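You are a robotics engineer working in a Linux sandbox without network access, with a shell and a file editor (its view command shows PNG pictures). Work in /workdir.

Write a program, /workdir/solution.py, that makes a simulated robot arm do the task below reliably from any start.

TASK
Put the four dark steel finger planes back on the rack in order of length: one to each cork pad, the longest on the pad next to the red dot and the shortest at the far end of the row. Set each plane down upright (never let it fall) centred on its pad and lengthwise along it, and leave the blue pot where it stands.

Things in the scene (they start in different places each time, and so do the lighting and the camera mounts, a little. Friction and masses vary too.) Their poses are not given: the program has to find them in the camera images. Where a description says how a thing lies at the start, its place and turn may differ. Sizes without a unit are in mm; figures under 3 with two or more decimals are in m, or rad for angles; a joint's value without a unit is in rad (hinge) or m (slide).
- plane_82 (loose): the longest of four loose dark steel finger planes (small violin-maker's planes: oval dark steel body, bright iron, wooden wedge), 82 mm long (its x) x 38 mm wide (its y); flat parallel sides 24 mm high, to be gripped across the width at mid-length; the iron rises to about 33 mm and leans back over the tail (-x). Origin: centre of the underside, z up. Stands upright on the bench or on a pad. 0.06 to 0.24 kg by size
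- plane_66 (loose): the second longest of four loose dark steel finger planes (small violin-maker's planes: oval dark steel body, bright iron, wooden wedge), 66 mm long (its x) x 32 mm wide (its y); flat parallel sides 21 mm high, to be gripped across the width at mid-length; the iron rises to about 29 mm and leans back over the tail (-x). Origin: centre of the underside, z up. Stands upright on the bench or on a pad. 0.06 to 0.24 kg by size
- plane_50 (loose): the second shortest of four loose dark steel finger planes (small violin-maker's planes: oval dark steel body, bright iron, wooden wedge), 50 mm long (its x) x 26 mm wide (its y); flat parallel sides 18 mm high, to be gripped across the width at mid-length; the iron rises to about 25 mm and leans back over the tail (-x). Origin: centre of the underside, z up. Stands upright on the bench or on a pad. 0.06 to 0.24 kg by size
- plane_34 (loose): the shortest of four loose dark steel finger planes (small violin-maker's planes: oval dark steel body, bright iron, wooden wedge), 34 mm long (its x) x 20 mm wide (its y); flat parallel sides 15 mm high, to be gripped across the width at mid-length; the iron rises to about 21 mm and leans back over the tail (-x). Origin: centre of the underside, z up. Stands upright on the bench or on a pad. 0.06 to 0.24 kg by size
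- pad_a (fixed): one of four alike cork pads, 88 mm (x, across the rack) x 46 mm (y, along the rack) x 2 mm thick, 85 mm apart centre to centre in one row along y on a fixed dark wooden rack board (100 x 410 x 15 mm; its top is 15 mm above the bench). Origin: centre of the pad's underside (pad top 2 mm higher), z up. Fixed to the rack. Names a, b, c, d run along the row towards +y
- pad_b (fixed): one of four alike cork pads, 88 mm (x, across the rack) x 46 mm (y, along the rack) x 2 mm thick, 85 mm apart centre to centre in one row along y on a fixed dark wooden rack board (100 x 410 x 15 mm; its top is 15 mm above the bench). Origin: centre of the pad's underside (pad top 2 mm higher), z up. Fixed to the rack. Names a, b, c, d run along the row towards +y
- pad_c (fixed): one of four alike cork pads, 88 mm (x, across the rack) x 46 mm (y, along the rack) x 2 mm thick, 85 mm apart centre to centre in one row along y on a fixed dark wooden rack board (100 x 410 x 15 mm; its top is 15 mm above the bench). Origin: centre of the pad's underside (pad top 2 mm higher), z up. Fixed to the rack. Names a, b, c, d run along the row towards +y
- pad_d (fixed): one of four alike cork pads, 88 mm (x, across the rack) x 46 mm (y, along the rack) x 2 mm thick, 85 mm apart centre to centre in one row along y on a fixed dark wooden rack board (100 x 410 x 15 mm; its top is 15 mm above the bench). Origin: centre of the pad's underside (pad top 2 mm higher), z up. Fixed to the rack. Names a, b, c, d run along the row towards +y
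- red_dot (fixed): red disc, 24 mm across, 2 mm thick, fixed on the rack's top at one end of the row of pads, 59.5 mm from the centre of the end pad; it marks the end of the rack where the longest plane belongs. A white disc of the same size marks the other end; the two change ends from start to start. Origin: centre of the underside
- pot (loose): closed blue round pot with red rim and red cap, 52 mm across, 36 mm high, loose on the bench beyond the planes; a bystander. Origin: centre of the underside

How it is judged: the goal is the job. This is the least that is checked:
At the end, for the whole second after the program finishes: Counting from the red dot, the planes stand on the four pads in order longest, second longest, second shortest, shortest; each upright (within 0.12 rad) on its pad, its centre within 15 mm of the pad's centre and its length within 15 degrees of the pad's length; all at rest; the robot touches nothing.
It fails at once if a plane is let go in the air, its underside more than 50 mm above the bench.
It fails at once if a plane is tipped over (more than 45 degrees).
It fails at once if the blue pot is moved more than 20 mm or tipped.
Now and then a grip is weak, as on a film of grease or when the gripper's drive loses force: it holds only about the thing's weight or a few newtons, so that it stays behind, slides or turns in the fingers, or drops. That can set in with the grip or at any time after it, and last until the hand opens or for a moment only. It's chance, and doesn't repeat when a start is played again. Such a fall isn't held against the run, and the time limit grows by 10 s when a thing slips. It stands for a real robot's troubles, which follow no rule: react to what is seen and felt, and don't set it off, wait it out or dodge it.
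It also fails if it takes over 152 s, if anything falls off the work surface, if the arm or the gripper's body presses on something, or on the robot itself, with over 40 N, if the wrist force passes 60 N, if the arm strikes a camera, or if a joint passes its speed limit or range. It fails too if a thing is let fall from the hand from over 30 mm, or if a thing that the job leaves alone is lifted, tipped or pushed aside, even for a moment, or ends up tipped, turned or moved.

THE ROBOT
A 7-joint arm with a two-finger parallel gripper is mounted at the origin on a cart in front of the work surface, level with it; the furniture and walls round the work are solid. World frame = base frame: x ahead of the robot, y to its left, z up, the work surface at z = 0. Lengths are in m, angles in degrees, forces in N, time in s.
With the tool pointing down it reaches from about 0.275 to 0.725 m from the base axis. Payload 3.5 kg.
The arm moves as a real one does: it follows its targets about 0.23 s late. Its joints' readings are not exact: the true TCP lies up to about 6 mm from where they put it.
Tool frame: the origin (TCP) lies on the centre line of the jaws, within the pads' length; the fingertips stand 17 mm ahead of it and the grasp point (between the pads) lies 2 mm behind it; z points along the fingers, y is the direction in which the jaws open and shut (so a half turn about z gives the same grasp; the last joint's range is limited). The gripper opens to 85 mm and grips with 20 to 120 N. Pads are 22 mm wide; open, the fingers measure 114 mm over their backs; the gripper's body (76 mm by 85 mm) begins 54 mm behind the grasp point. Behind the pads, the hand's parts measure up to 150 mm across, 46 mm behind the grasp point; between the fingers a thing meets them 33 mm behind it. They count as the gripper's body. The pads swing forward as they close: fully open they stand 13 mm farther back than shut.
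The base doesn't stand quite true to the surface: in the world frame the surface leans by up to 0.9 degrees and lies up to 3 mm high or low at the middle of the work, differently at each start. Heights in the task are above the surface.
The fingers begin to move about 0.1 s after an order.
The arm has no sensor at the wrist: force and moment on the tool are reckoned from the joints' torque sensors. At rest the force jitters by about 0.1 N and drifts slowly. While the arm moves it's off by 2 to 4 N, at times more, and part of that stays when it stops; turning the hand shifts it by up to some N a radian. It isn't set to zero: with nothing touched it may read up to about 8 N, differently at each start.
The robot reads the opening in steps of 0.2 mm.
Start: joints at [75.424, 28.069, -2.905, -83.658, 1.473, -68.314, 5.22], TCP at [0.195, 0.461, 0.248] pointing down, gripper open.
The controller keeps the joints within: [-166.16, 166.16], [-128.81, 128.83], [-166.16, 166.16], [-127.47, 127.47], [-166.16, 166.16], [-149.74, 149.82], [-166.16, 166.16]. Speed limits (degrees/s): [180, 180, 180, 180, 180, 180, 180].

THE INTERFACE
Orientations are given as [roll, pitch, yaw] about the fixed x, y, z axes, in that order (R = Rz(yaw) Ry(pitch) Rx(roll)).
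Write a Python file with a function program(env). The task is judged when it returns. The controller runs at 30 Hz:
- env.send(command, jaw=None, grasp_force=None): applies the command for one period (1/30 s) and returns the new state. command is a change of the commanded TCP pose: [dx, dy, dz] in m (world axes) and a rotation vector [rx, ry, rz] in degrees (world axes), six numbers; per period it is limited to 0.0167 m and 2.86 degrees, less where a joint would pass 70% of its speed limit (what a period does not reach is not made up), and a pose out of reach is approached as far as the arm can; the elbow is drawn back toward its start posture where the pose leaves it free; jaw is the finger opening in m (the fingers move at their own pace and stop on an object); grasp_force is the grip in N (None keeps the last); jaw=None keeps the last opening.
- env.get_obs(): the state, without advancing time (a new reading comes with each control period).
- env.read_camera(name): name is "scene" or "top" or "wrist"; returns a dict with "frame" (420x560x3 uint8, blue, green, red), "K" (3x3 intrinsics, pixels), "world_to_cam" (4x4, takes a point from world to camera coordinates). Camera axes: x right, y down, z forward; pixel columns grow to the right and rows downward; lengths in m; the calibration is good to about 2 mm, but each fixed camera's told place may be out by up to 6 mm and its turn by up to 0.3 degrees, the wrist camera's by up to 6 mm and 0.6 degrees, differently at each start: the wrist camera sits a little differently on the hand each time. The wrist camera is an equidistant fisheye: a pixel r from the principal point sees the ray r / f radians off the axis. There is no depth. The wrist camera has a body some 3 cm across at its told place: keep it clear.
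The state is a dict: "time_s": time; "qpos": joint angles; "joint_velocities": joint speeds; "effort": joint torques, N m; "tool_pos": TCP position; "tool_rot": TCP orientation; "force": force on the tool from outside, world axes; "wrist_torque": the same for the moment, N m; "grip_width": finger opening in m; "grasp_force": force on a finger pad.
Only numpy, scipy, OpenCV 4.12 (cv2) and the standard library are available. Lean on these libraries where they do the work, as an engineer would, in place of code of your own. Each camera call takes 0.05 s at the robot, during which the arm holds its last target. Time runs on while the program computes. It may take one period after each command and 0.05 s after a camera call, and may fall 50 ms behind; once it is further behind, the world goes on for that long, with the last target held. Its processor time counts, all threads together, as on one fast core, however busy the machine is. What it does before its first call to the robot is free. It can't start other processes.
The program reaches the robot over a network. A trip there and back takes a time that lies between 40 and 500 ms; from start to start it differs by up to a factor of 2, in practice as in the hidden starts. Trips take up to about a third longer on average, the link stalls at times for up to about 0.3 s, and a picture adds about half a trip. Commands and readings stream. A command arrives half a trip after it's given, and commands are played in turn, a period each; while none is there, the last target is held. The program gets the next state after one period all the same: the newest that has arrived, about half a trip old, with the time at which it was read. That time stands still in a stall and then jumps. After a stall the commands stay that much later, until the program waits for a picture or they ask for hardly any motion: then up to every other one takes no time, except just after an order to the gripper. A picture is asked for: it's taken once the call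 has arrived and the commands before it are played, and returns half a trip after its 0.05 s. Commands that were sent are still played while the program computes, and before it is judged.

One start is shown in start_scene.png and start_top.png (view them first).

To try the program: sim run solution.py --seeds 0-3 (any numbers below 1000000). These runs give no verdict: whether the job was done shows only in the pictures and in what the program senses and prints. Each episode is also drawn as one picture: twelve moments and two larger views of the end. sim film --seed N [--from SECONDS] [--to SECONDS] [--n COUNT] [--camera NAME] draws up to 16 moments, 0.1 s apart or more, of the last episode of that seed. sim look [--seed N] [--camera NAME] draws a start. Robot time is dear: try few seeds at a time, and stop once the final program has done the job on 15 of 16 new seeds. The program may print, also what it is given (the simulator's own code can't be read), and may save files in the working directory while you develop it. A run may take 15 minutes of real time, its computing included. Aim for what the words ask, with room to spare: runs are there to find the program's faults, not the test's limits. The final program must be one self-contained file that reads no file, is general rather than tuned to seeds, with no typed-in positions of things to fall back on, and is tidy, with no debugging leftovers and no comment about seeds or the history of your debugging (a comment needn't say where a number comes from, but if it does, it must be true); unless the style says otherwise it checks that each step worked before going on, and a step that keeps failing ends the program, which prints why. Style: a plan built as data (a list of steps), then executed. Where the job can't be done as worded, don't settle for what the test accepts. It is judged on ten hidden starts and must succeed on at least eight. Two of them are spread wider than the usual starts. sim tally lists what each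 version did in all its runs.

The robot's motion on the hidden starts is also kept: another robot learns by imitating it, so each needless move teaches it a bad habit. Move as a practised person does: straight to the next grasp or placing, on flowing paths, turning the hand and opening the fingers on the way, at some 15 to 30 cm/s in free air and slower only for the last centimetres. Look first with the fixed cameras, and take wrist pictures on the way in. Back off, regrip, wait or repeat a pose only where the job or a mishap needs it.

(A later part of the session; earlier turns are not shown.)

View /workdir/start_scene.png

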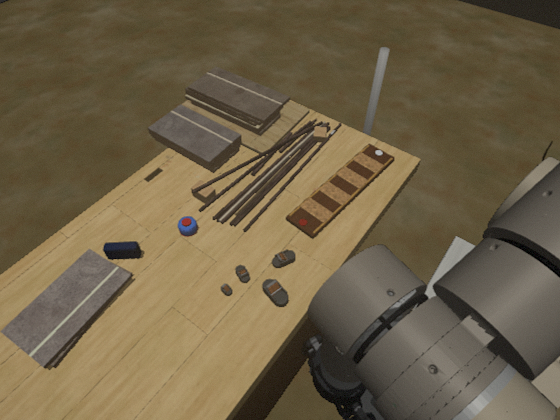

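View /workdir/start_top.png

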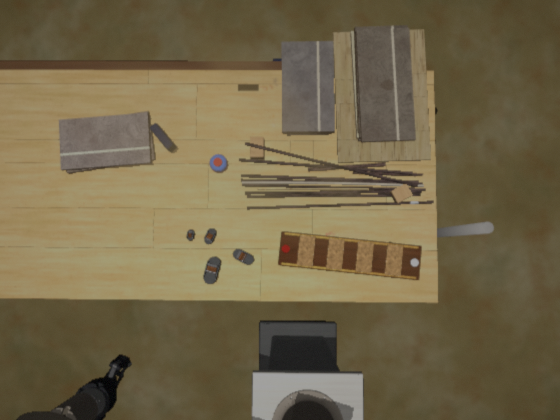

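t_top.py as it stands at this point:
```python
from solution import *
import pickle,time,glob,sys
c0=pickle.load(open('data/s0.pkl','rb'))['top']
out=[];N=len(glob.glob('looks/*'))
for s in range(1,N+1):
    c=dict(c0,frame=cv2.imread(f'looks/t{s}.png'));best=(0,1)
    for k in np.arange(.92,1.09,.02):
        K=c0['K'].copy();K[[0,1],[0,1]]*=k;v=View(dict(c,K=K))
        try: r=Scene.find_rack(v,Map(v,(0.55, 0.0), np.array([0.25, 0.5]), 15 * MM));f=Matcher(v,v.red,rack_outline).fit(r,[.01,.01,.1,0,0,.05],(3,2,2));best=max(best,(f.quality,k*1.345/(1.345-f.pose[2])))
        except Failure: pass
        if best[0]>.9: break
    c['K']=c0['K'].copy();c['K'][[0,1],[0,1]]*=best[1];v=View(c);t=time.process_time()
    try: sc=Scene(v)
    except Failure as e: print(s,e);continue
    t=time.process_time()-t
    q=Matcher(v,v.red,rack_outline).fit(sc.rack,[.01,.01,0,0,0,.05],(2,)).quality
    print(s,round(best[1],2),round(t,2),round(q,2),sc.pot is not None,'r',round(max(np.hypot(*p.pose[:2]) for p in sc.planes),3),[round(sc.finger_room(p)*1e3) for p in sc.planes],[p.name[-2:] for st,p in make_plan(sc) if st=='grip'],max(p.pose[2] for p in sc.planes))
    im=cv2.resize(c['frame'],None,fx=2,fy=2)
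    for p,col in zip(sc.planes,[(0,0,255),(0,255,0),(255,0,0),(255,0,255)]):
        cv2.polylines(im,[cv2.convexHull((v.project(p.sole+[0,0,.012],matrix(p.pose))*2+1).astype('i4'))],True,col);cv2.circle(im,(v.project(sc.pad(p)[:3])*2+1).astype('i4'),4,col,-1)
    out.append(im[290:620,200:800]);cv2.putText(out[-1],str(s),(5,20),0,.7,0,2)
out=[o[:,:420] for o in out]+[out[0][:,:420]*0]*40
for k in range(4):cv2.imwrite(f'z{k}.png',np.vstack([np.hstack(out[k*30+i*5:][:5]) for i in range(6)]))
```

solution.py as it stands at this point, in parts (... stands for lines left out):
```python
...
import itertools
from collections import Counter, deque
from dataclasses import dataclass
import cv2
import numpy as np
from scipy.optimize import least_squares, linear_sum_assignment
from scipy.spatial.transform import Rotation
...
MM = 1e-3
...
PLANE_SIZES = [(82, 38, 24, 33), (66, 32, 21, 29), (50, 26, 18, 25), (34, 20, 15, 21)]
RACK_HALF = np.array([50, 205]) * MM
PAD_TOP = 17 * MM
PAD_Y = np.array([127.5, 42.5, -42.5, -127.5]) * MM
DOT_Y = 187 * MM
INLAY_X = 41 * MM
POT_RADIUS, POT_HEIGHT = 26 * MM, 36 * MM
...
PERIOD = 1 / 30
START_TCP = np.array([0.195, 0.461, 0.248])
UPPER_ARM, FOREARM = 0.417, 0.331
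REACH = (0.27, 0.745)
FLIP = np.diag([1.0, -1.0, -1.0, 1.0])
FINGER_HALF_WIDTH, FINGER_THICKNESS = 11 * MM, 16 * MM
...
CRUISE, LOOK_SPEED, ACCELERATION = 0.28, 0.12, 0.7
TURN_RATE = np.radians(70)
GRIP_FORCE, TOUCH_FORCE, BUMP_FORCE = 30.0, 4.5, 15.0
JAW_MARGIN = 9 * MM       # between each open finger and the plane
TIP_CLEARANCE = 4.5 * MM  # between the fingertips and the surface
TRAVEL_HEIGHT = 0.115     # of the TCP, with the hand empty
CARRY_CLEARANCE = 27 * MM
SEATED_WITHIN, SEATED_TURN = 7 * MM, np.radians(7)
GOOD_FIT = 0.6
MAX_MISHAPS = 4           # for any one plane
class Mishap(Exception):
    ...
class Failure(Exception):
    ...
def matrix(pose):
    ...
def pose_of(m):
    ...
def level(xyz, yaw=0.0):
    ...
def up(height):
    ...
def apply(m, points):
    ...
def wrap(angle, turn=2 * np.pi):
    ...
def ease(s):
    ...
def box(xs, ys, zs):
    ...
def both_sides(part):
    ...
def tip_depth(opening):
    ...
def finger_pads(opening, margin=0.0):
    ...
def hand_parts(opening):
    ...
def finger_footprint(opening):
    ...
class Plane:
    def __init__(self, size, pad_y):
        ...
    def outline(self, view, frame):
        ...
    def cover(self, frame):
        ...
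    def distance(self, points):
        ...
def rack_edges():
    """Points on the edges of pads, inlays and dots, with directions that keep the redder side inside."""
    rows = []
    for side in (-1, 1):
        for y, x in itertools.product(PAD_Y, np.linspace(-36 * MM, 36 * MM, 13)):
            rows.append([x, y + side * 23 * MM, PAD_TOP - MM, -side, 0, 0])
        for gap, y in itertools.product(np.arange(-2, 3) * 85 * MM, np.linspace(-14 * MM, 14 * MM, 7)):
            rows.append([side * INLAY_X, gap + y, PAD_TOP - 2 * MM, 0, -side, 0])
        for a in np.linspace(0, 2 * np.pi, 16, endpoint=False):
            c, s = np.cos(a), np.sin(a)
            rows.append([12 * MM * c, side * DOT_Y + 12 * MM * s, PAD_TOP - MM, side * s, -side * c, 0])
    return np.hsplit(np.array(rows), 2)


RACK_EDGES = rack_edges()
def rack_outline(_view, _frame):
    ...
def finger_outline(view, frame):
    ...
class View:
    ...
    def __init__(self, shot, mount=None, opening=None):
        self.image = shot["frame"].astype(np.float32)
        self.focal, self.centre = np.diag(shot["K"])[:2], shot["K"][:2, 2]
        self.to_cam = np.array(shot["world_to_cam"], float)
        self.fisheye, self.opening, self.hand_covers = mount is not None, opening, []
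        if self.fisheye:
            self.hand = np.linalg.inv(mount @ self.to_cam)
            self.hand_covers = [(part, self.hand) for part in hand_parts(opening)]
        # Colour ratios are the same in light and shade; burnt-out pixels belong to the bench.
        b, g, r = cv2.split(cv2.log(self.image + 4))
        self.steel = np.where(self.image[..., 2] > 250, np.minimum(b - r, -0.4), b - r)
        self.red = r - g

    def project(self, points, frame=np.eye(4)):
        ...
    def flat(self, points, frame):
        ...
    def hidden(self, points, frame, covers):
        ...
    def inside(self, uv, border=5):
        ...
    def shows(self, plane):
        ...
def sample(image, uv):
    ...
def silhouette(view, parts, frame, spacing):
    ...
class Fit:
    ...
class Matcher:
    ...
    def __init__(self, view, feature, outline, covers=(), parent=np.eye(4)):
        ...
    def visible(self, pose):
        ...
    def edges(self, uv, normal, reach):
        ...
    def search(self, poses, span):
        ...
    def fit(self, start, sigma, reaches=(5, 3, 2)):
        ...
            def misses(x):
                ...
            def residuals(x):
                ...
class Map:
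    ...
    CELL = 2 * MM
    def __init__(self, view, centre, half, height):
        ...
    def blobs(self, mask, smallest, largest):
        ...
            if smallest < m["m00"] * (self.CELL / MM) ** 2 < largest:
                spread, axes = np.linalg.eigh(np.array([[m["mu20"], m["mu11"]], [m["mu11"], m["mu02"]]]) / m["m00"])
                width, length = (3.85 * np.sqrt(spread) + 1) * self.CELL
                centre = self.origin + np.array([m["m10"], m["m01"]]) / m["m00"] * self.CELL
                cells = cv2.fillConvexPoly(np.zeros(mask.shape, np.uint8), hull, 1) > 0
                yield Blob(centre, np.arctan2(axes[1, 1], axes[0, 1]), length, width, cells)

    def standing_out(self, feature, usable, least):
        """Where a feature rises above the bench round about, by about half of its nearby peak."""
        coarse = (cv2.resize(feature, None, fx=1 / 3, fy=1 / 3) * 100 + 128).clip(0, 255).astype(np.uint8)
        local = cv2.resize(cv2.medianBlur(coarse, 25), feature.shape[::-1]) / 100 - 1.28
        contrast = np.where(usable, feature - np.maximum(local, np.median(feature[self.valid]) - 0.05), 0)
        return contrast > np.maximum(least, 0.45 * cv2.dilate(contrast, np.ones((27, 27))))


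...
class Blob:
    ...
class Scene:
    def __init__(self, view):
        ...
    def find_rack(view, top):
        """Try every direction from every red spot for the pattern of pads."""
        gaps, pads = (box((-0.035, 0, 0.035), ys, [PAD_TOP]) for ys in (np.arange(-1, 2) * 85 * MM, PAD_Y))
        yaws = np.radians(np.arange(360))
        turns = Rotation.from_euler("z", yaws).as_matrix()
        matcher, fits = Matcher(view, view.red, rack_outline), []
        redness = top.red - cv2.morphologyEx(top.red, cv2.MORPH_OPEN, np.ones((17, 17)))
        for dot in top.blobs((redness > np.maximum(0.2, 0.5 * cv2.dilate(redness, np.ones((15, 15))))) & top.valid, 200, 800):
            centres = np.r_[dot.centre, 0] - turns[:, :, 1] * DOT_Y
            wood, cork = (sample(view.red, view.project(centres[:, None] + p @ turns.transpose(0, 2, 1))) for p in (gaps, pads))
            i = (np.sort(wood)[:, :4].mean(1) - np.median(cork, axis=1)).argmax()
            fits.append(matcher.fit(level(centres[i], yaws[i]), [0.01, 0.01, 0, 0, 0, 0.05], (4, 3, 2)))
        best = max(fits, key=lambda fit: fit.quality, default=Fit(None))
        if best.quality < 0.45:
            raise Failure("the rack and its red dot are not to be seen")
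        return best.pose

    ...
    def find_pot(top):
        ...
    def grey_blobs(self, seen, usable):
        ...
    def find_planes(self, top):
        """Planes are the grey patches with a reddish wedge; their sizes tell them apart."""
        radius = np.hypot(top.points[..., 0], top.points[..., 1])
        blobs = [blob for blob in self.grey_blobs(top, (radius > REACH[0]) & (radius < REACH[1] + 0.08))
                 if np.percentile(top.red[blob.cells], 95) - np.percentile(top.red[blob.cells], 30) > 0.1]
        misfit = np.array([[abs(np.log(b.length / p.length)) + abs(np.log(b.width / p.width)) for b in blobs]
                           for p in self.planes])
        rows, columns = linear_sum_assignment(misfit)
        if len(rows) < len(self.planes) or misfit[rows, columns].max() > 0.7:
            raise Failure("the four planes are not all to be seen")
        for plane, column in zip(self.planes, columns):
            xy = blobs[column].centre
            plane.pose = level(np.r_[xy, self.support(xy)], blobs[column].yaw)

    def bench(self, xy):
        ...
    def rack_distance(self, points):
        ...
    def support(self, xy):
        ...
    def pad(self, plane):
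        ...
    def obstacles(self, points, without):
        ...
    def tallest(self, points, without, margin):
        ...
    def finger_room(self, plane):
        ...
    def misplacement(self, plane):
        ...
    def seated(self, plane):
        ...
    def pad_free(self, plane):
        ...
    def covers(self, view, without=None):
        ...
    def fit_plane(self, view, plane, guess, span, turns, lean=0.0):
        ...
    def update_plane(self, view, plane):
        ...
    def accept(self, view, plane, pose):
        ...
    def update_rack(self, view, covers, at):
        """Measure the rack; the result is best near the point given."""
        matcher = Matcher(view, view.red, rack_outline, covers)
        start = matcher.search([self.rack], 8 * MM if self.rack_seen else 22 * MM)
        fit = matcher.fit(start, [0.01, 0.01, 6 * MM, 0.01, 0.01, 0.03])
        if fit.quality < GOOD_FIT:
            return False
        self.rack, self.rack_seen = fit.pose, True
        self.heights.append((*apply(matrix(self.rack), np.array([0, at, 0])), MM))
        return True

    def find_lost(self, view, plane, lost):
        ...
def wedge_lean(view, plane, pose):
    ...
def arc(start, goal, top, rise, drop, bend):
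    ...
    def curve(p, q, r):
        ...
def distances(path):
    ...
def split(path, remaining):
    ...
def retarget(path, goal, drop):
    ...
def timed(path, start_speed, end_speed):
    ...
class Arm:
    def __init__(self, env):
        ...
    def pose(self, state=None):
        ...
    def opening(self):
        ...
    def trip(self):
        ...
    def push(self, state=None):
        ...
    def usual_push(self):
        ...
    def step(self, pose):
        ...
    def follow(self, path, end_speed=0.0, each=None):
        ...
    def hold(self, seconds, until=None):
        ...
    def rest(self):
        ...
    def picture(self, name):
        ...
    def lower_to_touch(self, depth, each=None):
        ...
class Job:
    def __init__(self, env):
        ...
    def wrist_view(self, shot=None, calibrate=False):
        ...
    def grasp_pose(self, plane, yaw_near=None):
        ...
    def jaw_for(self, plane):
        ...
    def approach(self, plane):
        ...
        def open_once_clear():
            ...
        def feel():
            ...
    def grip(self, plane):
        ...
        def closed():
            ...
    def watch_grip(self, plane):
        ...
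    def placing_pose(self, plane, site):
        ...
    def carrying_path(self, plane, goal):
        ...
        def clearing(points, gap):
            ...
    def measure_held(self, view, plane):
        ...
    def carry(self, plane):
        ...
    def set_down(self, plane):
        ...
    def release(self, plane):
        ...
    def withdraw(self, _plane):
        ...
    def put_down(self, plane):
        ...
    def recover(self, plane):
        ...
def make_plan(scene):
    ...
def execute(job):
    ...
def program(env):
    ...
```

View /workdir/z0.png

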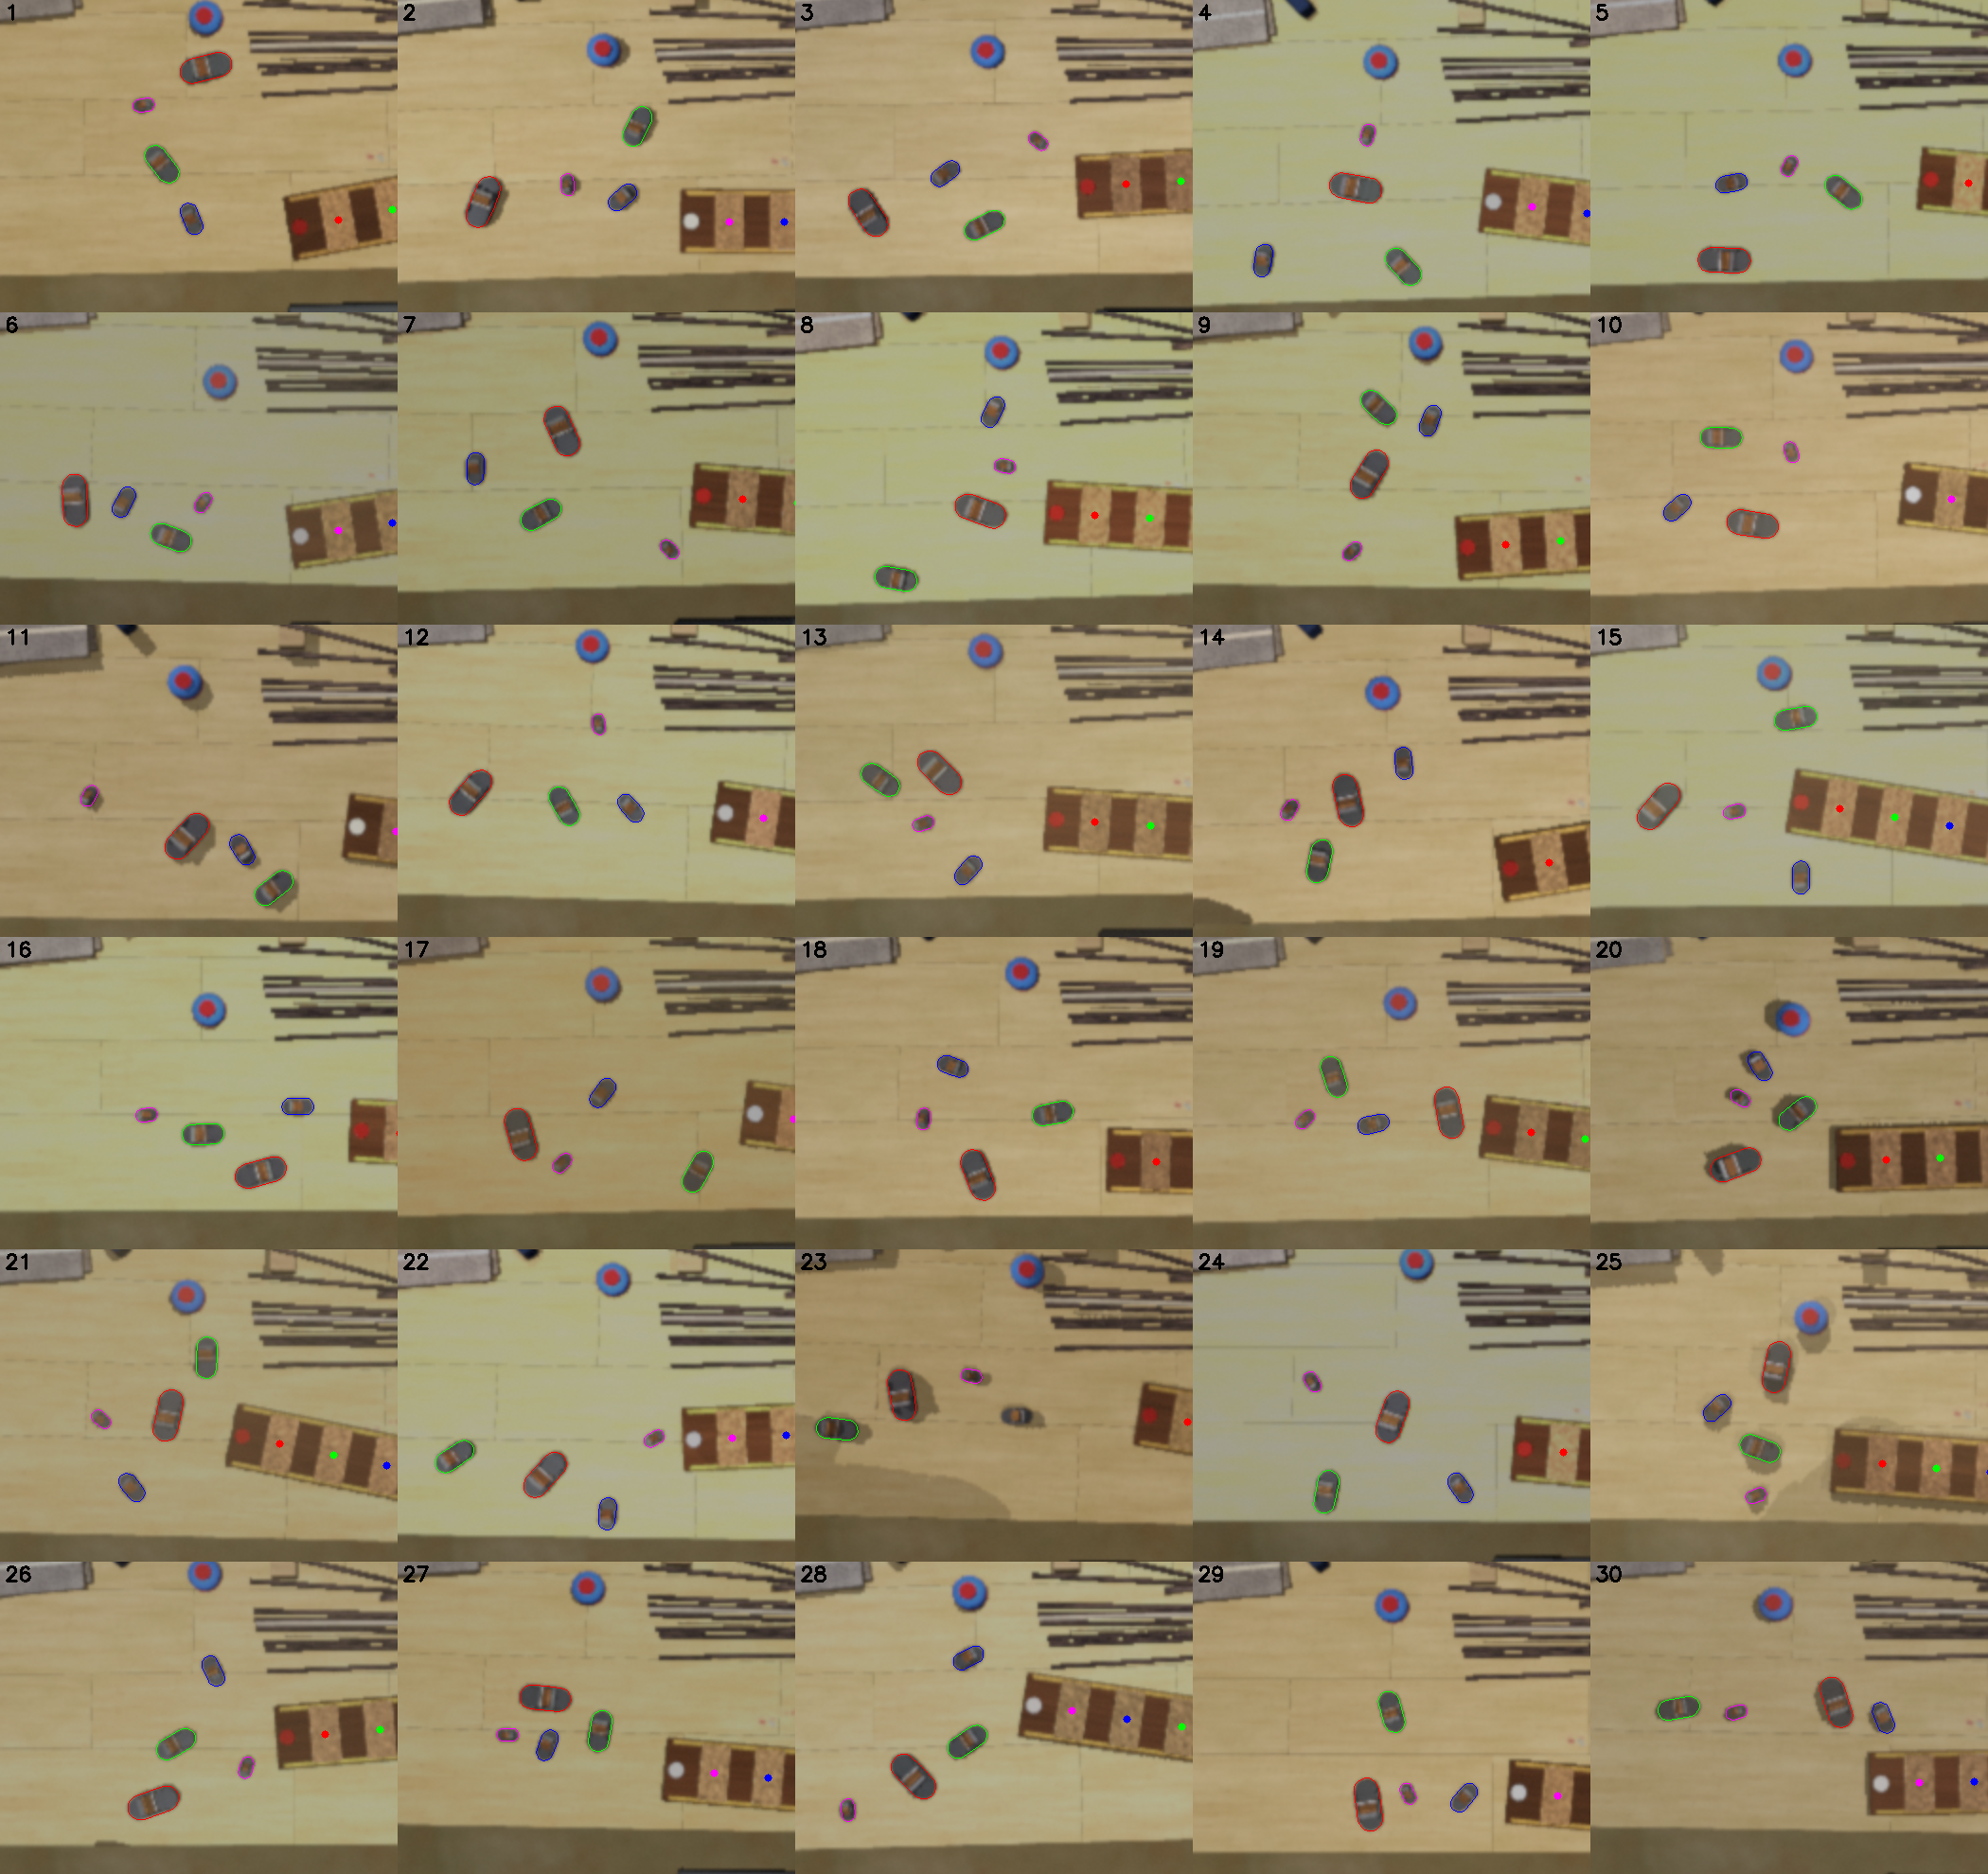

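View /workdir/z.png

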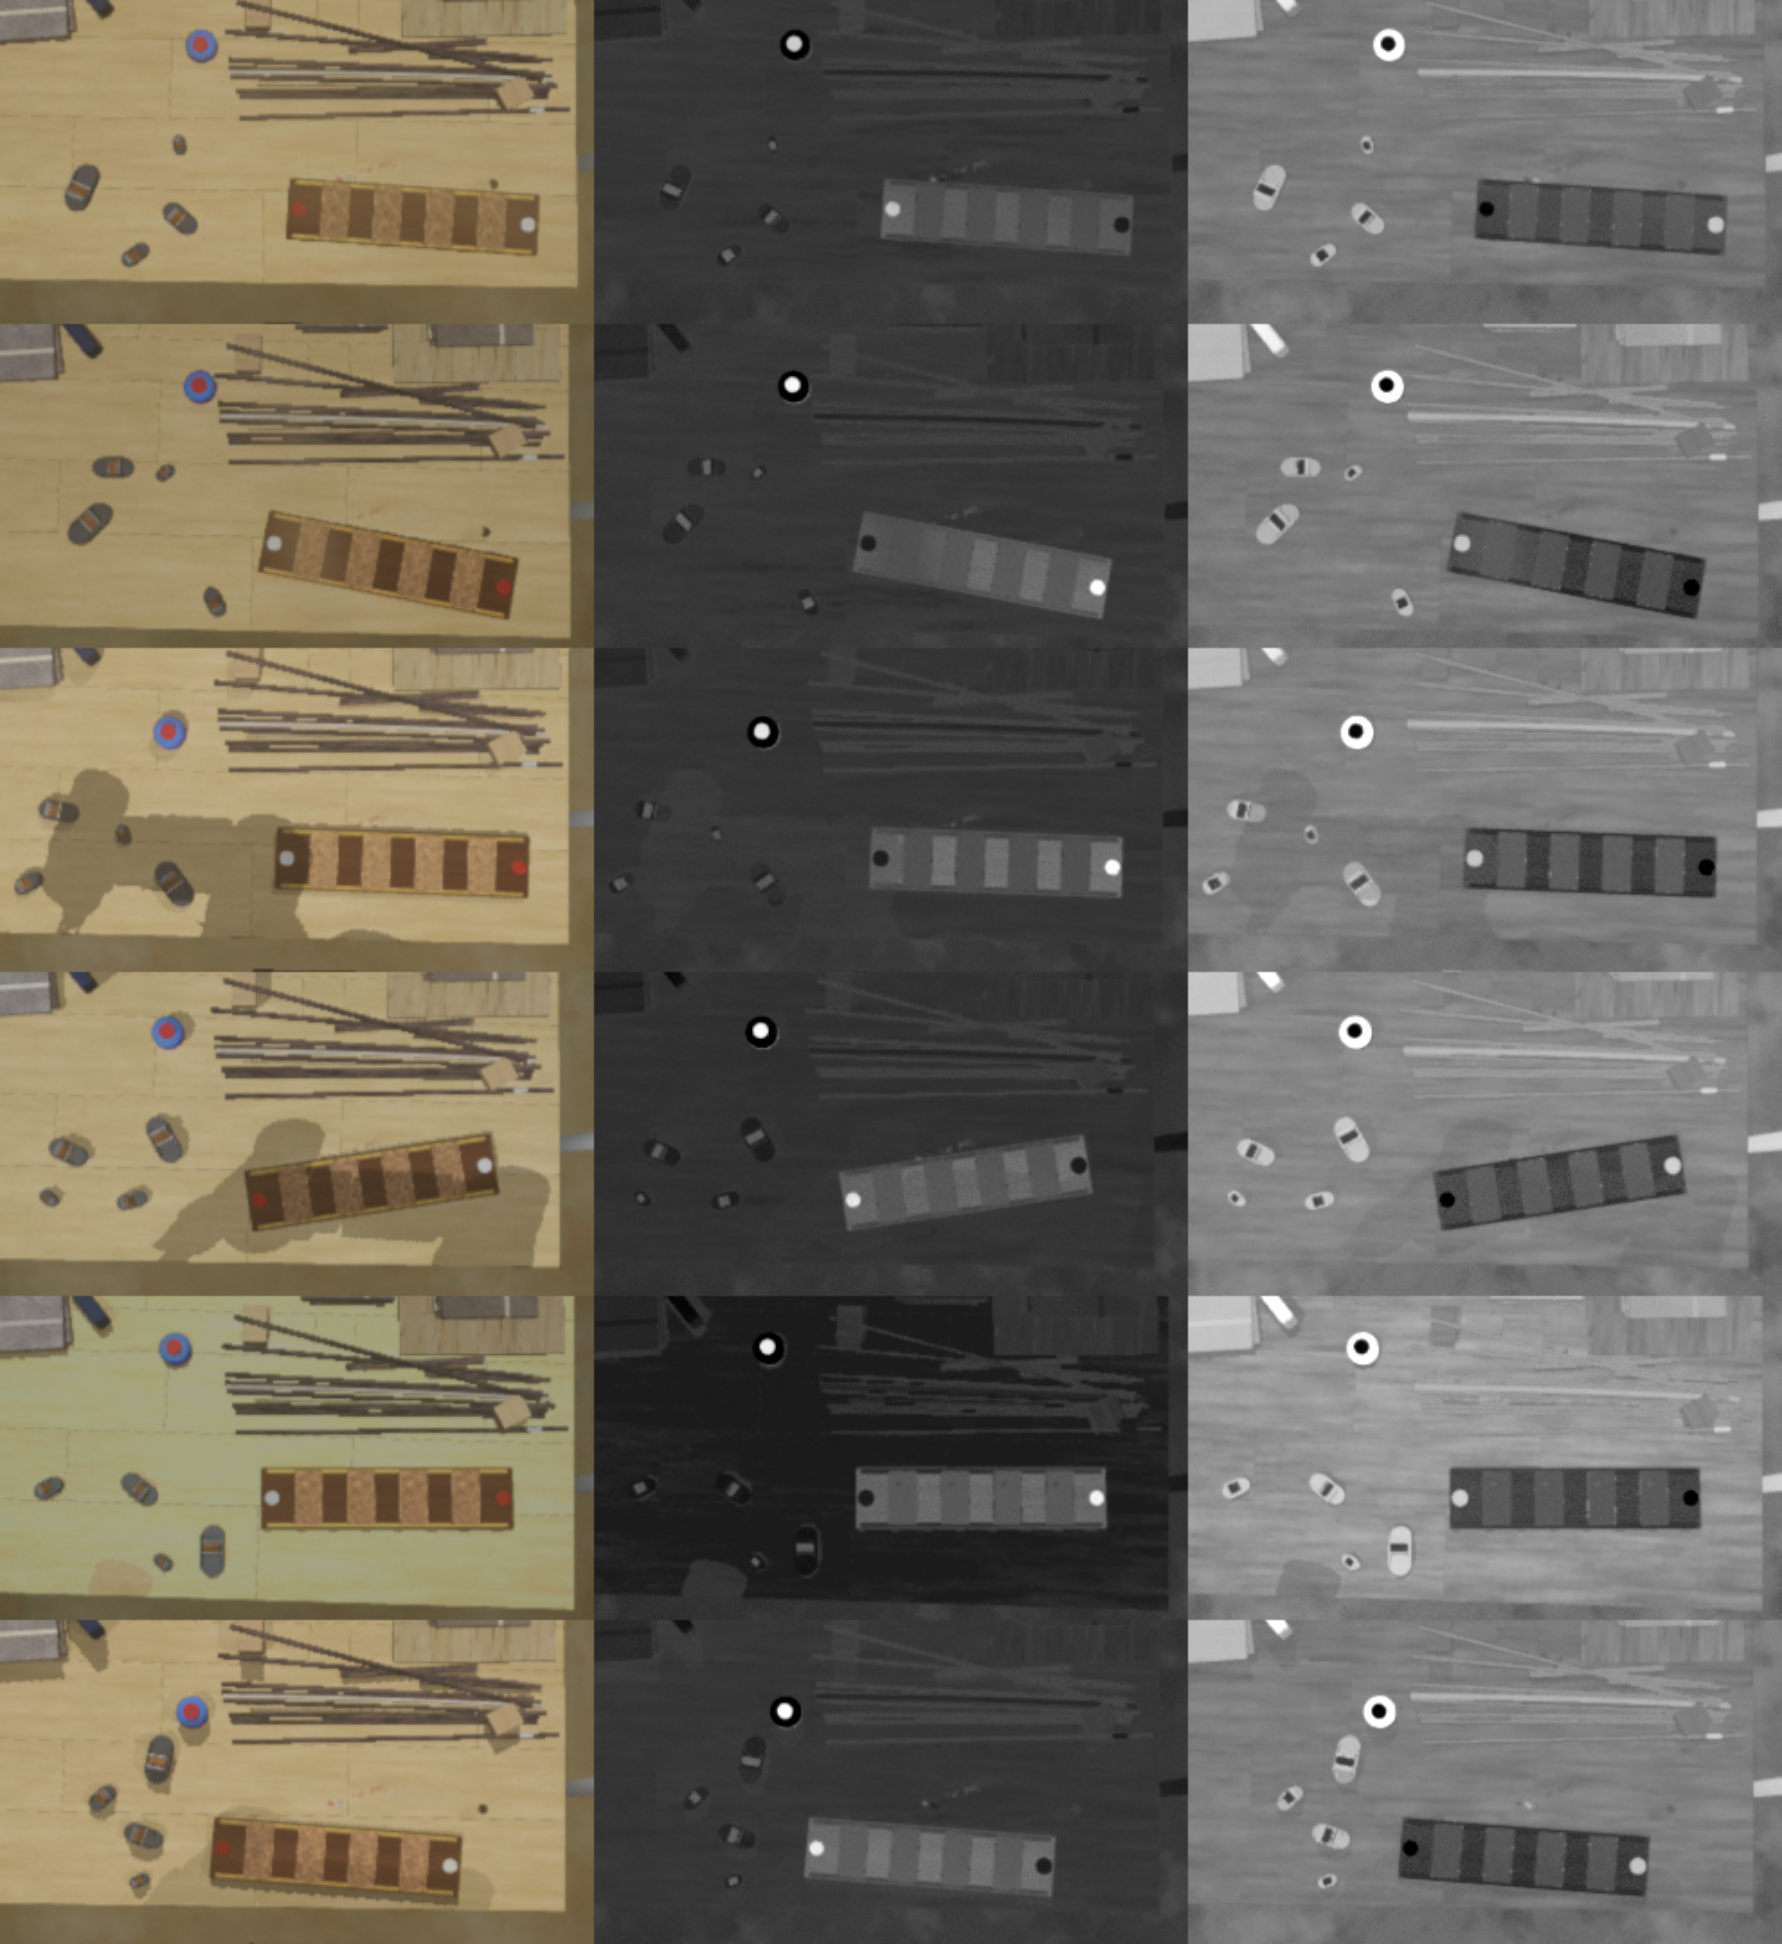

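```bash
cd /workdir; python3 - <<'E'
s=open('solution.py').read()
s=s.replace("        self.red = r - g\n","        self.red = r - g\n        self.wood = self.red - 0.3 * g   # gloss can wash out the rack's red, but it stays darker than cork\n")
s=s.replace("Matcher(view, view.red, rack_outline","Matcher(view, view.wood, rack_outline").replace("keep the redder side inside","keep the darker, redder side inside")
a=s.index('            wood, cork = '); b=s.index('            fits.append(matcher.fit(level(centres')
s=s[:a]+'''            wood, cork, white = (np.median(sample(view.wood, view.project(centres[:, None] + p @ turns.transpose(0, 2, 1))), axis=1)
                                 for p in (gaps, pads, far_dot))
            i = (2 * wood - cork - white).argmax()
'''+s[b:]
s=s.replace("        yaws = np.radians(np.arange(360))\n","        far_dot = box((-4 * MM, 4 * MM), (-DOT_Y - 4 * MM, -DOT_Y + 4 * MM), [PAD_TOP])\n        yaws = np.radians(np.arange(360))\n")
s=s.replace("i = (2 * wood - cork - white).argmax()","i = np.minimum(3 * (wood - cork), wood - white).argmax()")
s=s.replace("i = np.minimum(3 * (wood - cork), wood - white).argmax()","i = np.where(wood > cork + 0.04, wood - white, -1).argmax()")
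s=s.replace("for the pattern of pads","for the row of pads and the white dot")
s=s.replace('''        blobs = [blob for blob in self.grey_blobs(top, (radius > REACH[0]) & (radius < REACH[1] + 0.08))
                 if np.percentile(top.red[blob.cells], 95) - np.percentile(top.red[blob.cells], 30) > 0.1]
''','''        blobs = [b for b in self.grey_blobs(top, (radius > REACH[0]) & (radius < REACH[1] + 0.08)) if top.wedged(b)]
''')
s=s.replace('''    def standing_out(self''','''    def wedged(self, blob):
        """Whether a patch is reddish in the middle and grey at both ends."""
        along = (self.points[blob.cells][:, :2] - blob.centre) @ [np.cos(blob.yaw), np.sin(blob.yaw)] / blob.length
        red, steel = self.red[blob.cells], self.steel[blob.cells]
        middle = np.where(np.abs(along) < 0.2, red, -1).argmax()
        ends = [end for end in (along < -0.25, along > 0.25) if end.any()]
        return len(ends) == 2 and all(red[middle] - np.median(red[end]) > 0.08 and np.median(steel[end]) - steel[middle] > 0.1
                                      for end in ends)

    def standing_out(self''')
s=s.replace("np.median(feature[self.valid]) - 0.05), 0)","np.median(feature[self.valid][::7]) - 0.05), 0).astype(np.float32)")
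open('solution.py','w').write(s)
s=open('t_top.py').read().replace("v.red,rack","v.wood,rack")
s=s.replace("    print(s,round(best","    top=Map(v,(0.55,0.),np.array([.35,.78]),.015);rad=np.hypot(top.points[...,0],top.points[...,1]);bl=[b for b in sc.grey_blobs(top,(rad>.27)&(rad<.825)) if top.wedged(b)]\n    dev=np.array([[b.length-p.length,b.width-p.width] for p in sc.planes for b in bl if np.allclose(b.centre,p.pose[:2])])*1e3;D.append(dev)\n    if len(bl)!=4 or q<.8 or abs(dev).max()>7: print(len(bl),dev.round().tolist(),s,round(best").replace("out=[];","out=[];D=[];")+"\nprint(np.mean(D,0),np.std(D,0))"
open('t_top.py','w').write(s)
E
python3 t_top.py
```

```text
6 [[-1.0, 4.0], [-1.0, 2.0], [-3.0, 1.0], [-2.0, 1.0]] 1 1.0 0.21 1.0 True r 0.755 [16, 60, 53, 38] ['34', '50', '66', '82'] 0.0
6 [[-1.0, 5.0], [-3.0, 2.0], [-2.0, 0.0], [-3.0, 2.0]] 2 0.99 0.21 1.0 True r 0.684 [88, 76, 49, 41] ['82', '66', '50', '34'] 0.0
6 [[-2.0, 4.0], [-2.0, -1.0], [-4.0, 0.0], [-3.0, -1.0]] 3 0.99 0.22 0.99 True r 0.687 [73, 55, 54, 48] ['34', '50', '66', '82'] 0.0
5 [[-1.0, -0.0], [-1.0, -1.0], [-3.0, 1.0], [-4.0, 1.0]] 4 1.0 0.22 0.99 True r 0.682 [32, 99, 121, 54] ['82', '66', '50', '34'] 0.0
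5 [[-0.0, 1.0], [-3.0, -1.0], [-1.0, -2.0], [-4.0, -2.0]] 5 0.98 0.23 1.0 True r 0.65 [71, 70, 70, 37] ['34', '50', '66', '82'] 0.0
5 [[-2.0, 4.0], [-3.0, 1.0], [-3.0, 0.0], [-3.0, -1.0]] 6 0.99 0.23 0.51 True r 0.712 [24, 23, 27, 42] ['34', '50', '66', '82'] 0.0
6 [[-0.0, 3.0], [0.0, 1.0], [-3.0, 3.0], [-3.0, -0.0]] 7 1.0 0.2 1.0 True r 0.743 [81, 70, 74, 20] ['34', '50', '66', '82'] 0.0
5 [[-2.0, 1.0], [-1.0, 1.0], [-4.0, 0.0], [-2.0, -3.0]] 8 0.99 0.22 1.0 True r 0.716 [33, 106, 52, 33] ['34', '50', '66', '82'] 0.0
6 [[-4.0, 2.0], [-2.0, -0.0], [-4.0, 0.0], [-3.0, -1.0]] 9 0.99 0.21 0.47 True r 0.731 [67, 38, 23, 58] ['34', '50', '66', '82'] 0.0
6 [[-2.0, 3.0], [-2.0, 2.0], [-3.0, -1.0], [-3.0, -2.0]] 12 0.98 0.22 0.48 True r 0.739 [90, 51, 51, 89] ['82', '66', '50', '34'] 0.0
6 [[-3.0, 3.0], [-2.0, 2.0], [-4.0, 0.0], [-3.0, -0.0]] 14 1.01 0.2 1.0 True r 0.688 [41, 49, 47, 36] ['34', '50', '66', '82'] 0.0
5 [[-2.0, 0.0], [-2.0, -2.0], [-3.0, -3.0], [-1.0, -3.0]] 16 0.98 0.23 1.0 True r 0.651 [45, 48, 53, 42] ['34', '50', '66', '82'] 0.0
7 [[-3.0, 3.0], [-2.0, 0.0], [-1.0, -1.0], [-3.0, -1.0]] 18 0.98 0.21 0.99 True r 0.705 [83, 68, 47, 56] ['34', '50', '66', '82'] 0.0
5 [[-2.0, 2.0], [-2.0, 1.0], [-3.0, -1.0], [-4.0, 0.0]] 19 0.98 0.19 0.99 True r 0.706 [19, 34, 36, 45] ['34', '50', '66', '82'] 0.0
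6 [[0.0, 2.0], [-1.0, 3.0], [-2.0, 2.0], [-1.0, 0.0]] 20 0.98 0.19 1.0 True r 0.696 [55, 32, 18, 16] ['34', '50', '66', '82'] 0.0
6 [[-2.0, 3.0], [-2.0, 1.0], [-2.0, 2.0], [-3.0, -1.0]] 21 0.98 0.2 1.0 True r 0.706 [54, 45, 55, 61] ['34', '50', '66', '82'] 0.0
5 [[-2.0, 1.0], [-1.0, 1.0], [-3.0, -1.0], [-3.0, -2.0]] 22 0.98 0.2 0.99 True r 0.712 [62, 85, 66, 23] ['82', '66', '50', '34'] 0.0
5 [[-1.0, 5.0], [1.0, 1.0], [-2.0, -1.0], [-3.0, -1.0]] 23 0.97 0.17 1.0 True r 0.761 [49, 71, 54, 53] ['34', '50', '66', '82'] 0.0
6 [[-2.0, 2.0], [-3.0, 2.0], [-4.0, -0.0], [-3.0, -2.0]] 24 1.0 0.22 1.0 True r 0.732 [85, 89, 46, 92] ['34', '50', '66', '82'] 0.0
7 [[0.0, 1.0], [-2.0, 2.0], [-3.0, 1.0], [-3.0, -2.0]] 27 0.98 0.19 0.99 True r 0.706 [15, 31, 20, 24] ['82', '66', '50', '34'] 0.0
6 [[-2.0, 3.0], [-2.0, 0.0], [-4.0, 1.0], [-4.0, 1.0]] 28 1.0 0.19 0.99 True r 0.736 [29, 59, 45, 61] ['82', '66', '50', '34'] 0.0
5 [[-2.0, 3.0], [-2.0, 2.0], [-3.0, 0.0], [-4.0, 1.0]] 29 0.99 0.17 0.99 True r 0.644 [17, 84, 36, 16] ['82', '66', '50', '34'] 0.0
5 [[-2.0, 2.0], [1.0, 1.0], [-4.0, 0.0], [-3.0, -2.0]] 30 0.98 0.17 0.99 True r 0.747 [23, 61, 17, 42] ['82', '66', '50', '34'] 0.0
6 [[-1.0, 3.0], [-3.0, 3.0], [-2.0, 1.0], [-2.0, -0.0]] 31 0.98 0.2 1.0 True r 0.741 [44, 59, 53, 46] ['34', '50', '66', '82'] 0.0
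6 [[0.0, 1.0], [-2.0, 2.0], [-1.0, -1.0], [-3.0, 2.0]] 32 0.99 0.22 0.52 True r 0.698 [56, 21, 28, 32] ['34', '50', '66', '82'] 0.0
6 [[-2.0, 4.0], [-2.0, 2.0], [-3.0, 0.0], [-3.0, 0.0]] 33 0.99 0.22 1.0 True r 0.688 [38, 36, 19, 26] ['34', '50', '66', '82'] 0.0
5 [[-4.0, 2.0], [-3.0, -0.0], [-2.0, -0.0], [-3.0, -3.0]] 36 1.0 0.2 0.99 True r 0.686 [66, 99, 97, 64] ['82', '66', '50', '34'] 0.0
6 [[-1.0, 1.0], [-2.0, 1.0], [-4.0, 0.0], [-3.0, -1.0]] 37 0.98 0.2 0.99 True r 0.713 [40, 26, 27, 76] ['34', '50', '66', '82'] 0.0
6 [[-3.0, -0.0], [-3.0, 1.0], [-3.0, 0.0], [-3.0, -2.0]] 39 0.99 0.24 0.47 True r 0.678 [59, 44, 44, 46] ['82', '66', '50', '34'] 0.0
7 [[-3.0, 2.0], [-3.0, 1.0], [-4.0, 2.0], [-3.0, -1.0]] 40 1.01 0.2 1.0 True r 0.629 [25, 39, 97, 21] ['34', '50', '66', '82'] 0.0
6 [[-1.0, -0.0], [-2.0, 1.0], [-3.0, 1.0], [-3.0, -2.0]] 41 0.99 0.17 0.99 True r 0.681 [97, 22, 76, 25] ['82', '66', '50', '34'] 0.0
5 [[2.0, 0.0], [-3.0, 2.0], [-3.0, 0.0], [-3.0, -1.0]] 43 0.98 0.19 0.99 True r 0.707 [86, 42, 49, 39] ['82', '66', '50', '34'] 0.0
6 [[-1.0, 1.0], [-4.0, 2.0], [-4.0, -1.0], [-3.0, -1.0]] 44 0.99 0.17 0.99 True r 0.697 [60, 55, 64, 90] ['82', '66', '50', '34'] 0.0
5 [[-1.0, 3.0], [-3.0, 1.0], [-2.0, 1.0], [-2.0, -0.0]] 45 0.99 0.19 0.99 True r 0.718 [58, 41, 113, 38] ['34', '50', '66', '82'] 0.0
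7 [[-3.0, 3.0], [-2.0, 3.0], [-4.0, -0.0], [-3.0, -1.0]] 46 1.0 0.22 0.99 True r 0.728 [73, 110, 77, 82] ['82', '66', '50', '34'] 0.0
6 [[-2.0, 2.0], [-4.0, 1.0], [-4.0, 0.0], [-3.0, -1.0]] 47 1.01 0.28 0.99 True r 0.715 [65, 42, 26, 147] ['82', '66', '50', '34'] 0.0
6 [[-1.0, 2.0], [-5.0, 0.0], [-2.0, 1.0], [-3.0, 1.0]] 48 0.98 0.21 0.99 True r 0.676 [51, 156, 46, 180] ['82', '66', '50', '34'] 0.0
5 [[-1.0, 3.0], [-2.0, 1.0], [-4.0, 1.0], [-3.0, 0.0]] 49 0.99 0.17 1.0 True r 0.713 [47, 30, 120, 25] ['34', '50', '66', '82'] 0.0
6 [[1.0, 3.0], [-3.0, 2.0], [-3.0, 2.0], [-3.0, 0.0]] 50 0.98 0.18 1.0 True r 0.701 [131, 22, 68, 22] ['34', '50', '66', '82'] 0.0
7 [[-2.0, 1.0], [-3.0, 2.0], [-2.0, 1.0], [-3.0, -2.0]] 51 1.0 0.22 0.47 True r 0.734 [75, 71, 67, 83] ['82', '66', '50', '34'] 0.0
5 [[-2.0, 3.0], [-1.0, 1.0], [-2.0, -1.0], [-3.0, -1.0]] 52 0.99 0.2 0.99 True r 0.708 [51, 67, 42, 73] ['34', '50', '66', '82'] 0.0
5 [[-4.0, 2.0], [-3.0, 2.0], [-3.0, -2.0], [-3.0, -0.0]] 53 1.0 0.19 0.99 True r 0.677 [35, 70, 60, 50] ['82', '66', '50', '34'] 0.0
6 [[-1.0, 2.0], [-1.0, 1.0], [-3.0, 2.0], [-1.0, -1.0]] 56 0.98 0.19 1.0 True r 0.72 [49, 71, 48, 45] ['34', '50', '66', '82'] 0.0
6 [[-3.0, 2.0], [-3.0, 2.0], [-3.0, 1.0], [-4.0, -0.0]] 57 1.0 0.2 0.99 True r 0.703 [98, 43, 50, 24] ['82', '66', '50', '34'] 0.0
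7 [[-1.0, 1.0], [-2.0, 1.0], [-3.0, 2.0], [-4.0, -0.0]] 59 0.98 0.21 0.99 True r 0.72 [25, 41, 93, 22] ['82', '66', '50', '34'] 0.0
6 [[-2.0, 3.0], [-3.0, 2.0], [-2.0, -1.0], [-2.0, -0.0]] 61 1.0 0.2 0.99 True r 0.663 [83, 18, 46, 73] ['82', '66', '50', '34'] 0.0
7 [[-3.0, 5.0], [-2.0, -1.0], [-2.0, -1.0], [-3.0, -3.0]] 62 1.0 0.22 0.99 True r 0.718 [111, 61, 57, 46] ['82', '66', '50', '34'] 0.0
5 [[-2.0, 3.0], [-2.0, 1.0], [-3.0, -1.0], [-2.0, -1.0]] 63 0.98 0.2 1.0 True r 0.724 [75, 28, 60, 124] ['34', '50', '66', '82'] 0.0
64 the rack and its red dot are not to be seen
6 [[-4.0, 3.0], [-2.0, 3.0], [-2.0, 1.0], [-1.0, -1.0]] 66 0.98 0.2 0.99 True r 0.715 [123, 18, 25, 49] ['82', '66', '50', '34'] 0.0
6 [[-3.0, 3.0], [-4.0, 1.0], [-3.0, 0.0], [-4.0, 0.0]] 67 0.99 0.19 0.99 True r 0.722 [27, 68, 26, 26] ['82', '66', '50', '34'] 0.0
6 [[-1.0, 3.0], [-0.0, 2.0], [-1.0, 1.0], [-2.0, -1.0]] 70 0.98 0.18 0.99 True r 0.727 [59, 38, 58, 37] ['34', '50', '66', '82'] 0.0
5 [[-1.0, 2.0], [-2.0, 3.0], [-1.0, 1.0], [-3.0, -1.0]] 72 0.98 0.18 1.0 True r 0.724 [33, 53, 62, 51] ['34', '50', '66', '82'] 0.0
5 [[-1.0, 4.0], [-1.0, 1.0], [-1.0, 1.0], [-4.0, 1.0]] 73 0.99 0.17 0.99 True r 0.662 [38, 54, 92, 44] ['34', '50', '66', '82'] 0.0
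6 [[-10.0, -1.0], [-1.0, 1.0], [-3.0, 0.0], [-3.0, 1.0]] 74 1.01 0.18 0.99 True r 0.667 [80, 12, 12, 75] ['82', '66', '50', '34'] 0.0
5 [[-1.0, 2.0], [-1.0, -1.0], [-2.0, -2.0], [-3.0, -1.0]] 75 0.98 0.19 0.99 True r 0.68 [47, 14, 73, 26] ['34', '50', '66', '82'] 0.0
6 [[-2.0, 2.0], [-2.0, 2.0], [-0.0, -1.0], [-2.0, 0.0]] 76 1.0 0.17 0.99 True r 0.739 [76, 62, 309, 70] ['82', '66', '50', '34'] 0.0
7 [[-1.0, 0.0], [-3.0, 3.0], [-4.0, 1.0], [-2.0, -1.0]] 77 0.98 0.19 0.99 True r 0.713 [29, 54, 58, 40] ['82', '66', '50', '34'] 0.0
6 [[-0.0, 2.0], [-2.0, 5.0], [-1.0, -0.0], [-3.0, 0.0]] 80 1.0 0.18 0.99 True r 0.72 [35, 98, 29, 39] ['82', '66', '50', '34'] 0.0
5 [[-2.0, 2.0], [-1.0, 1.0], [2.0, -0.0], [-2.0, -1.0]] 81 0.98 0.17 0.99 True r 0.697 [47, 40, 247, 64] ['34', '50', '66', '82'] 0.0
8 [[-2.0, 1.0], [0.0, -0.0], [-3.0, -1.0], [-3.0, -0.0]] 82 0.98 0.21 0.48 True r 0.717 [35, 83, 36, 54] ['34', '50', '66', '82'] 0.0
5 [[-2.0, 1.0], [-3.0, 0.0], [-2.0, -1.0], [-4.0, -0.0]] 83 1.0 0.17 0.45 True r 0.693 [47, 51, 53, 50] ['34', '50', '66', '82'] 0.0
5 [[-0.0, 1.0], [-2.0, 2.0], [-1.0, -0.0], [-3.0, -0.0]] 84 1.0 0.21 1.0 True r 0.709 [62, 65, 32, 57] ['34', '50', '66', '82'] 0.0
5 [[-2.0, 2.0], [0.0, 1.0], [-2.0, 1.0], [-2.0, -1.0]] 85 0.99 0.19 0.99 True r 0.7 [48, 81, 40, 71] ['82', '66', '50', '34'] 0.0
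6 [[-0.0, 1.0], [-1.0, 2.0], [-1.0, -0.0], [-2.0, 3.0]] 87 0.98 0.18 0.99 True r 0.755 [84, 73, 102, 59] ['82', '66', '50', '34'] 0.0
5 [[-2.0, 4.0], [-2.0, 3.0], [-2.0, -0.0], [-4.0, 0.0]] 88 1.0 0.17 0.99 True r 0.662 [23, 86, 37, 66] ['82', '66', '50', '34'] 0.0
6 [[-2.0, 3.0], [-4.0, -1.0], [-2.0, 2.0], [-3.0, -1.0]] 89 0.99 0.19 0.99 True r 0.726 [49, 66, 141, 30] ['82', '66', '50', '34'] 0.0
90 the four planes are not all to be seen
6 [[-1.0, 1.0], [-0.0, 2.0], [-3.0, -0.0], [-3.0, -2.0]] 91 1.0 0.19 1.0 True r 0.712 [64, 94, 55, 66] ['34', '50', '66', '82'] 0.0
5 [[-1.0, 2.0], [-2.0, 1.0], [-2.0, -0.0], [-3.0, -1.0]] 93 0.98 0.2 0.46 True r 0.692 [183, 48, 76, 48] ['82', '66', '50', '34'] 0.0
5 [[-2.0, 2.0], [-3.0, 2.0], [-2.0, 1.0], [-3.0, -1.0]] 94 0.98 0.2 1.0 True r 0.7 [20, 54, 15, 27] ['34', '50', '66', '82'] 0.0
6 [[-0.0, 2.0], [5.0, 8.0], [-3.0, -0.0], [-2.0, -0.0]] 95 1.0 0.19 0.47 True r 0.726 [47, 194, 39, 161] ['82', '66', '50', '34'] 0.0
5 [[-2.0, 4.0], [-2.0, 2.0], [-2.0, -1.0], [-2.0, -1.0]] 96 0.98 0.18 0.99 True r 0.743 [62, 32, 80, 47] ['34', '50', '66', '82'] 0.0
5 [[-0.0, 3.0], [-2.0, 1.0], [-3.0, 2.0], [-4.0, -1.0]] 97 1.0 0.17 0.99 True r 0.726 [36, 22, 24, 50] ['82', '66', '50', '34'] 0.0
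4 [[2.0, 1.0], [-1.0, 0.0], [-2.0, 1.0], [-3.0, -1.0]] 98 0.98 0.19 0.49 True r 0.679 [102, 106, 6, 75] ['82', '66', '50', '34'] 0.0
7 [[1.0, 2.0], [1.0, -1.0], [-3.0, 1.0], [-2.0, -1.0]] 99 0.98 0.19 1.0 True r 0.74 [36, 116, 56, 44] ['34', '50', '66', '82'] 0.0
5 [[-1.0, 3.0], [0.0, 1.0], [-1.0, 1.0], [-3.0, -2.0]] 100 0.98 0.16 1.0 True r 0.717 [109, 65, 72, 95] ['34', '50', '66', '82'] 0.0
6 [[-1.0, 1.0], [-1.0, 1.0], [-2.0, -1.0], [-4.0, -0.0]] 101 0.97 0.19 1.0 True r 0.73 [52, 63, 56, 23] ['34', '50', '66', '82'] 0.0
7 [[-3.0, 2.0], [-2.0, -0.0], [-3.0, 2.0], [-3.0, 1.0]] 103 0.99 0.2 0.99 True r 0.71 [67, 47, 104, 61] ['82', '66', '50', '34'] 0.0
7 [[-1.0, 1.0], [-4.0, 2.0], [-3.0, -0.0], [-3.0, -0.0]] 104 1.01 0.19 0.99 True r 0.653 [37, 98, 140, 33] ['82', '66', '50', '34'] 0.0
6 [[-2.0, 2.0], [-2.0, 1.0], [-2.0, -1.0], [-2.0, -1.0]] 105 0.99 0.2 0.47 True r 0.72 [53, 62, 76, 68] ['82', '66', '50', '34'] 0.0
6 [[-1.0, 1.0], [-1.0, 1.0], [-3.0, 0.0], [-2.0, -1.0]] 106 1.0 0.17 1.0 True r 0.7 [34, 77, 80, 33] ['34', '50', '66', '82'] 0.0
7 [[-3.0, 2.0], [-2.0, 2.0], [-4.0, -1.0], [-3.0, -1.0]] 107 0.99 0.18 0.99 True r 0.688 [15, 50, 36, 80] ['82', '66', '50', '34'] 0.0
6 [[-1.0, 2.0], [-3.0, 3.0], [-3.0, 1.0], [-3.0, -0.0]] 108 1.0 0.18 1.0 True r 0.729 [46, 79, 36, 100] ['34', '50', '66', '82'] 0.0
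6 [[-1.0, 1.0], [-1.0, 1.0], [-1.0, -1.0], [-3.0, -0.0]] 109 1.0 0.19 1.0 True r 0.71 [50, 31, 22, 61] ['34', '50', '66', '82'] 0.0
6 [[-3.0, 4.0], [-2.0, 0.0], [-3.0, -1.0], [-2.0, -1.0]] 110 0.99 0.17 1.0 True r 0.695 [64, 88, 30, 61] ['82', '66', '50', '34'] 0.0
6 [[-1.0, 0.0], [-3.0, 1.0], [-4.0, 1.0], [-3.0, -0.0]] 111 1.01 0.21 1.0 True r 0.661 [31, 48, 58, 42] ['34', '50', '66', '82'] 0.0
6 [[-3.0, 4.0], [-3.0, 2.0], [-3.0, 0.0], [-3.0, -2.0]] 112 0.99 0.19 0.99 True r 0.657 [75, 48, 75, 60] ['82', '66', '50', '34'] 0.0
114 the rack and its red dot are not to be seen
6 [[-4.0, -0.0], [-1.0, 1.0], [-3.0, -2.0], [-1.0, 0.0]] 115 1.0 0.2 1.0 True r 0.706 [42, 59, 67, 77] ['34', '50', '66', '82'] 0.0
7 [[-2.0, 3.0], [-2.0, 1.0], [-3.0, 0.0], [-4.0, 1.0]] 117 0.99 0.17 0.99 True r 0.687 [58, 13, 52, 69] ['82', '66', '50', '34'] 0.0
5 [[-1.0, 2.0], [-2.0, 3.0], [-2.0, 2.0], [-2.0, -1.0]] 118 0.98 0.19 1.0 True r 0.735 [20, 35, 76, 29] ['34', '50', '66', '82'] 0.0
6 [[-1.0, 1.0], [0.0, 3.0], [-2.0, 0.0], [-1.0, -2.0]] 119 0.99 0.18 1.0 True r 0.731 [56, 143, 125, 121] ['34', '50', '66', '82'] 0.0
6 [[3.0, -1.0], [-3.0, 1.0], [-3.0, 0.0], [-3.0, -0.0]] 120 0.98 0.2 0.47 True r 0.706 [96, 69, 47, 24] ['82', '66', '50', '34'] 0.0
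[[-1.4816786   2.02680605]
 [-1.91167579  1.32169669]
 [-2.55919284  0.18405795]
 [-2.81687674 -0.74444206]] [[1.47185997 1.24667497]
 [1.2908139  1.23901182]
 [0.97862426 1.08730056]
 [0.76406243 1.12675257]]
```

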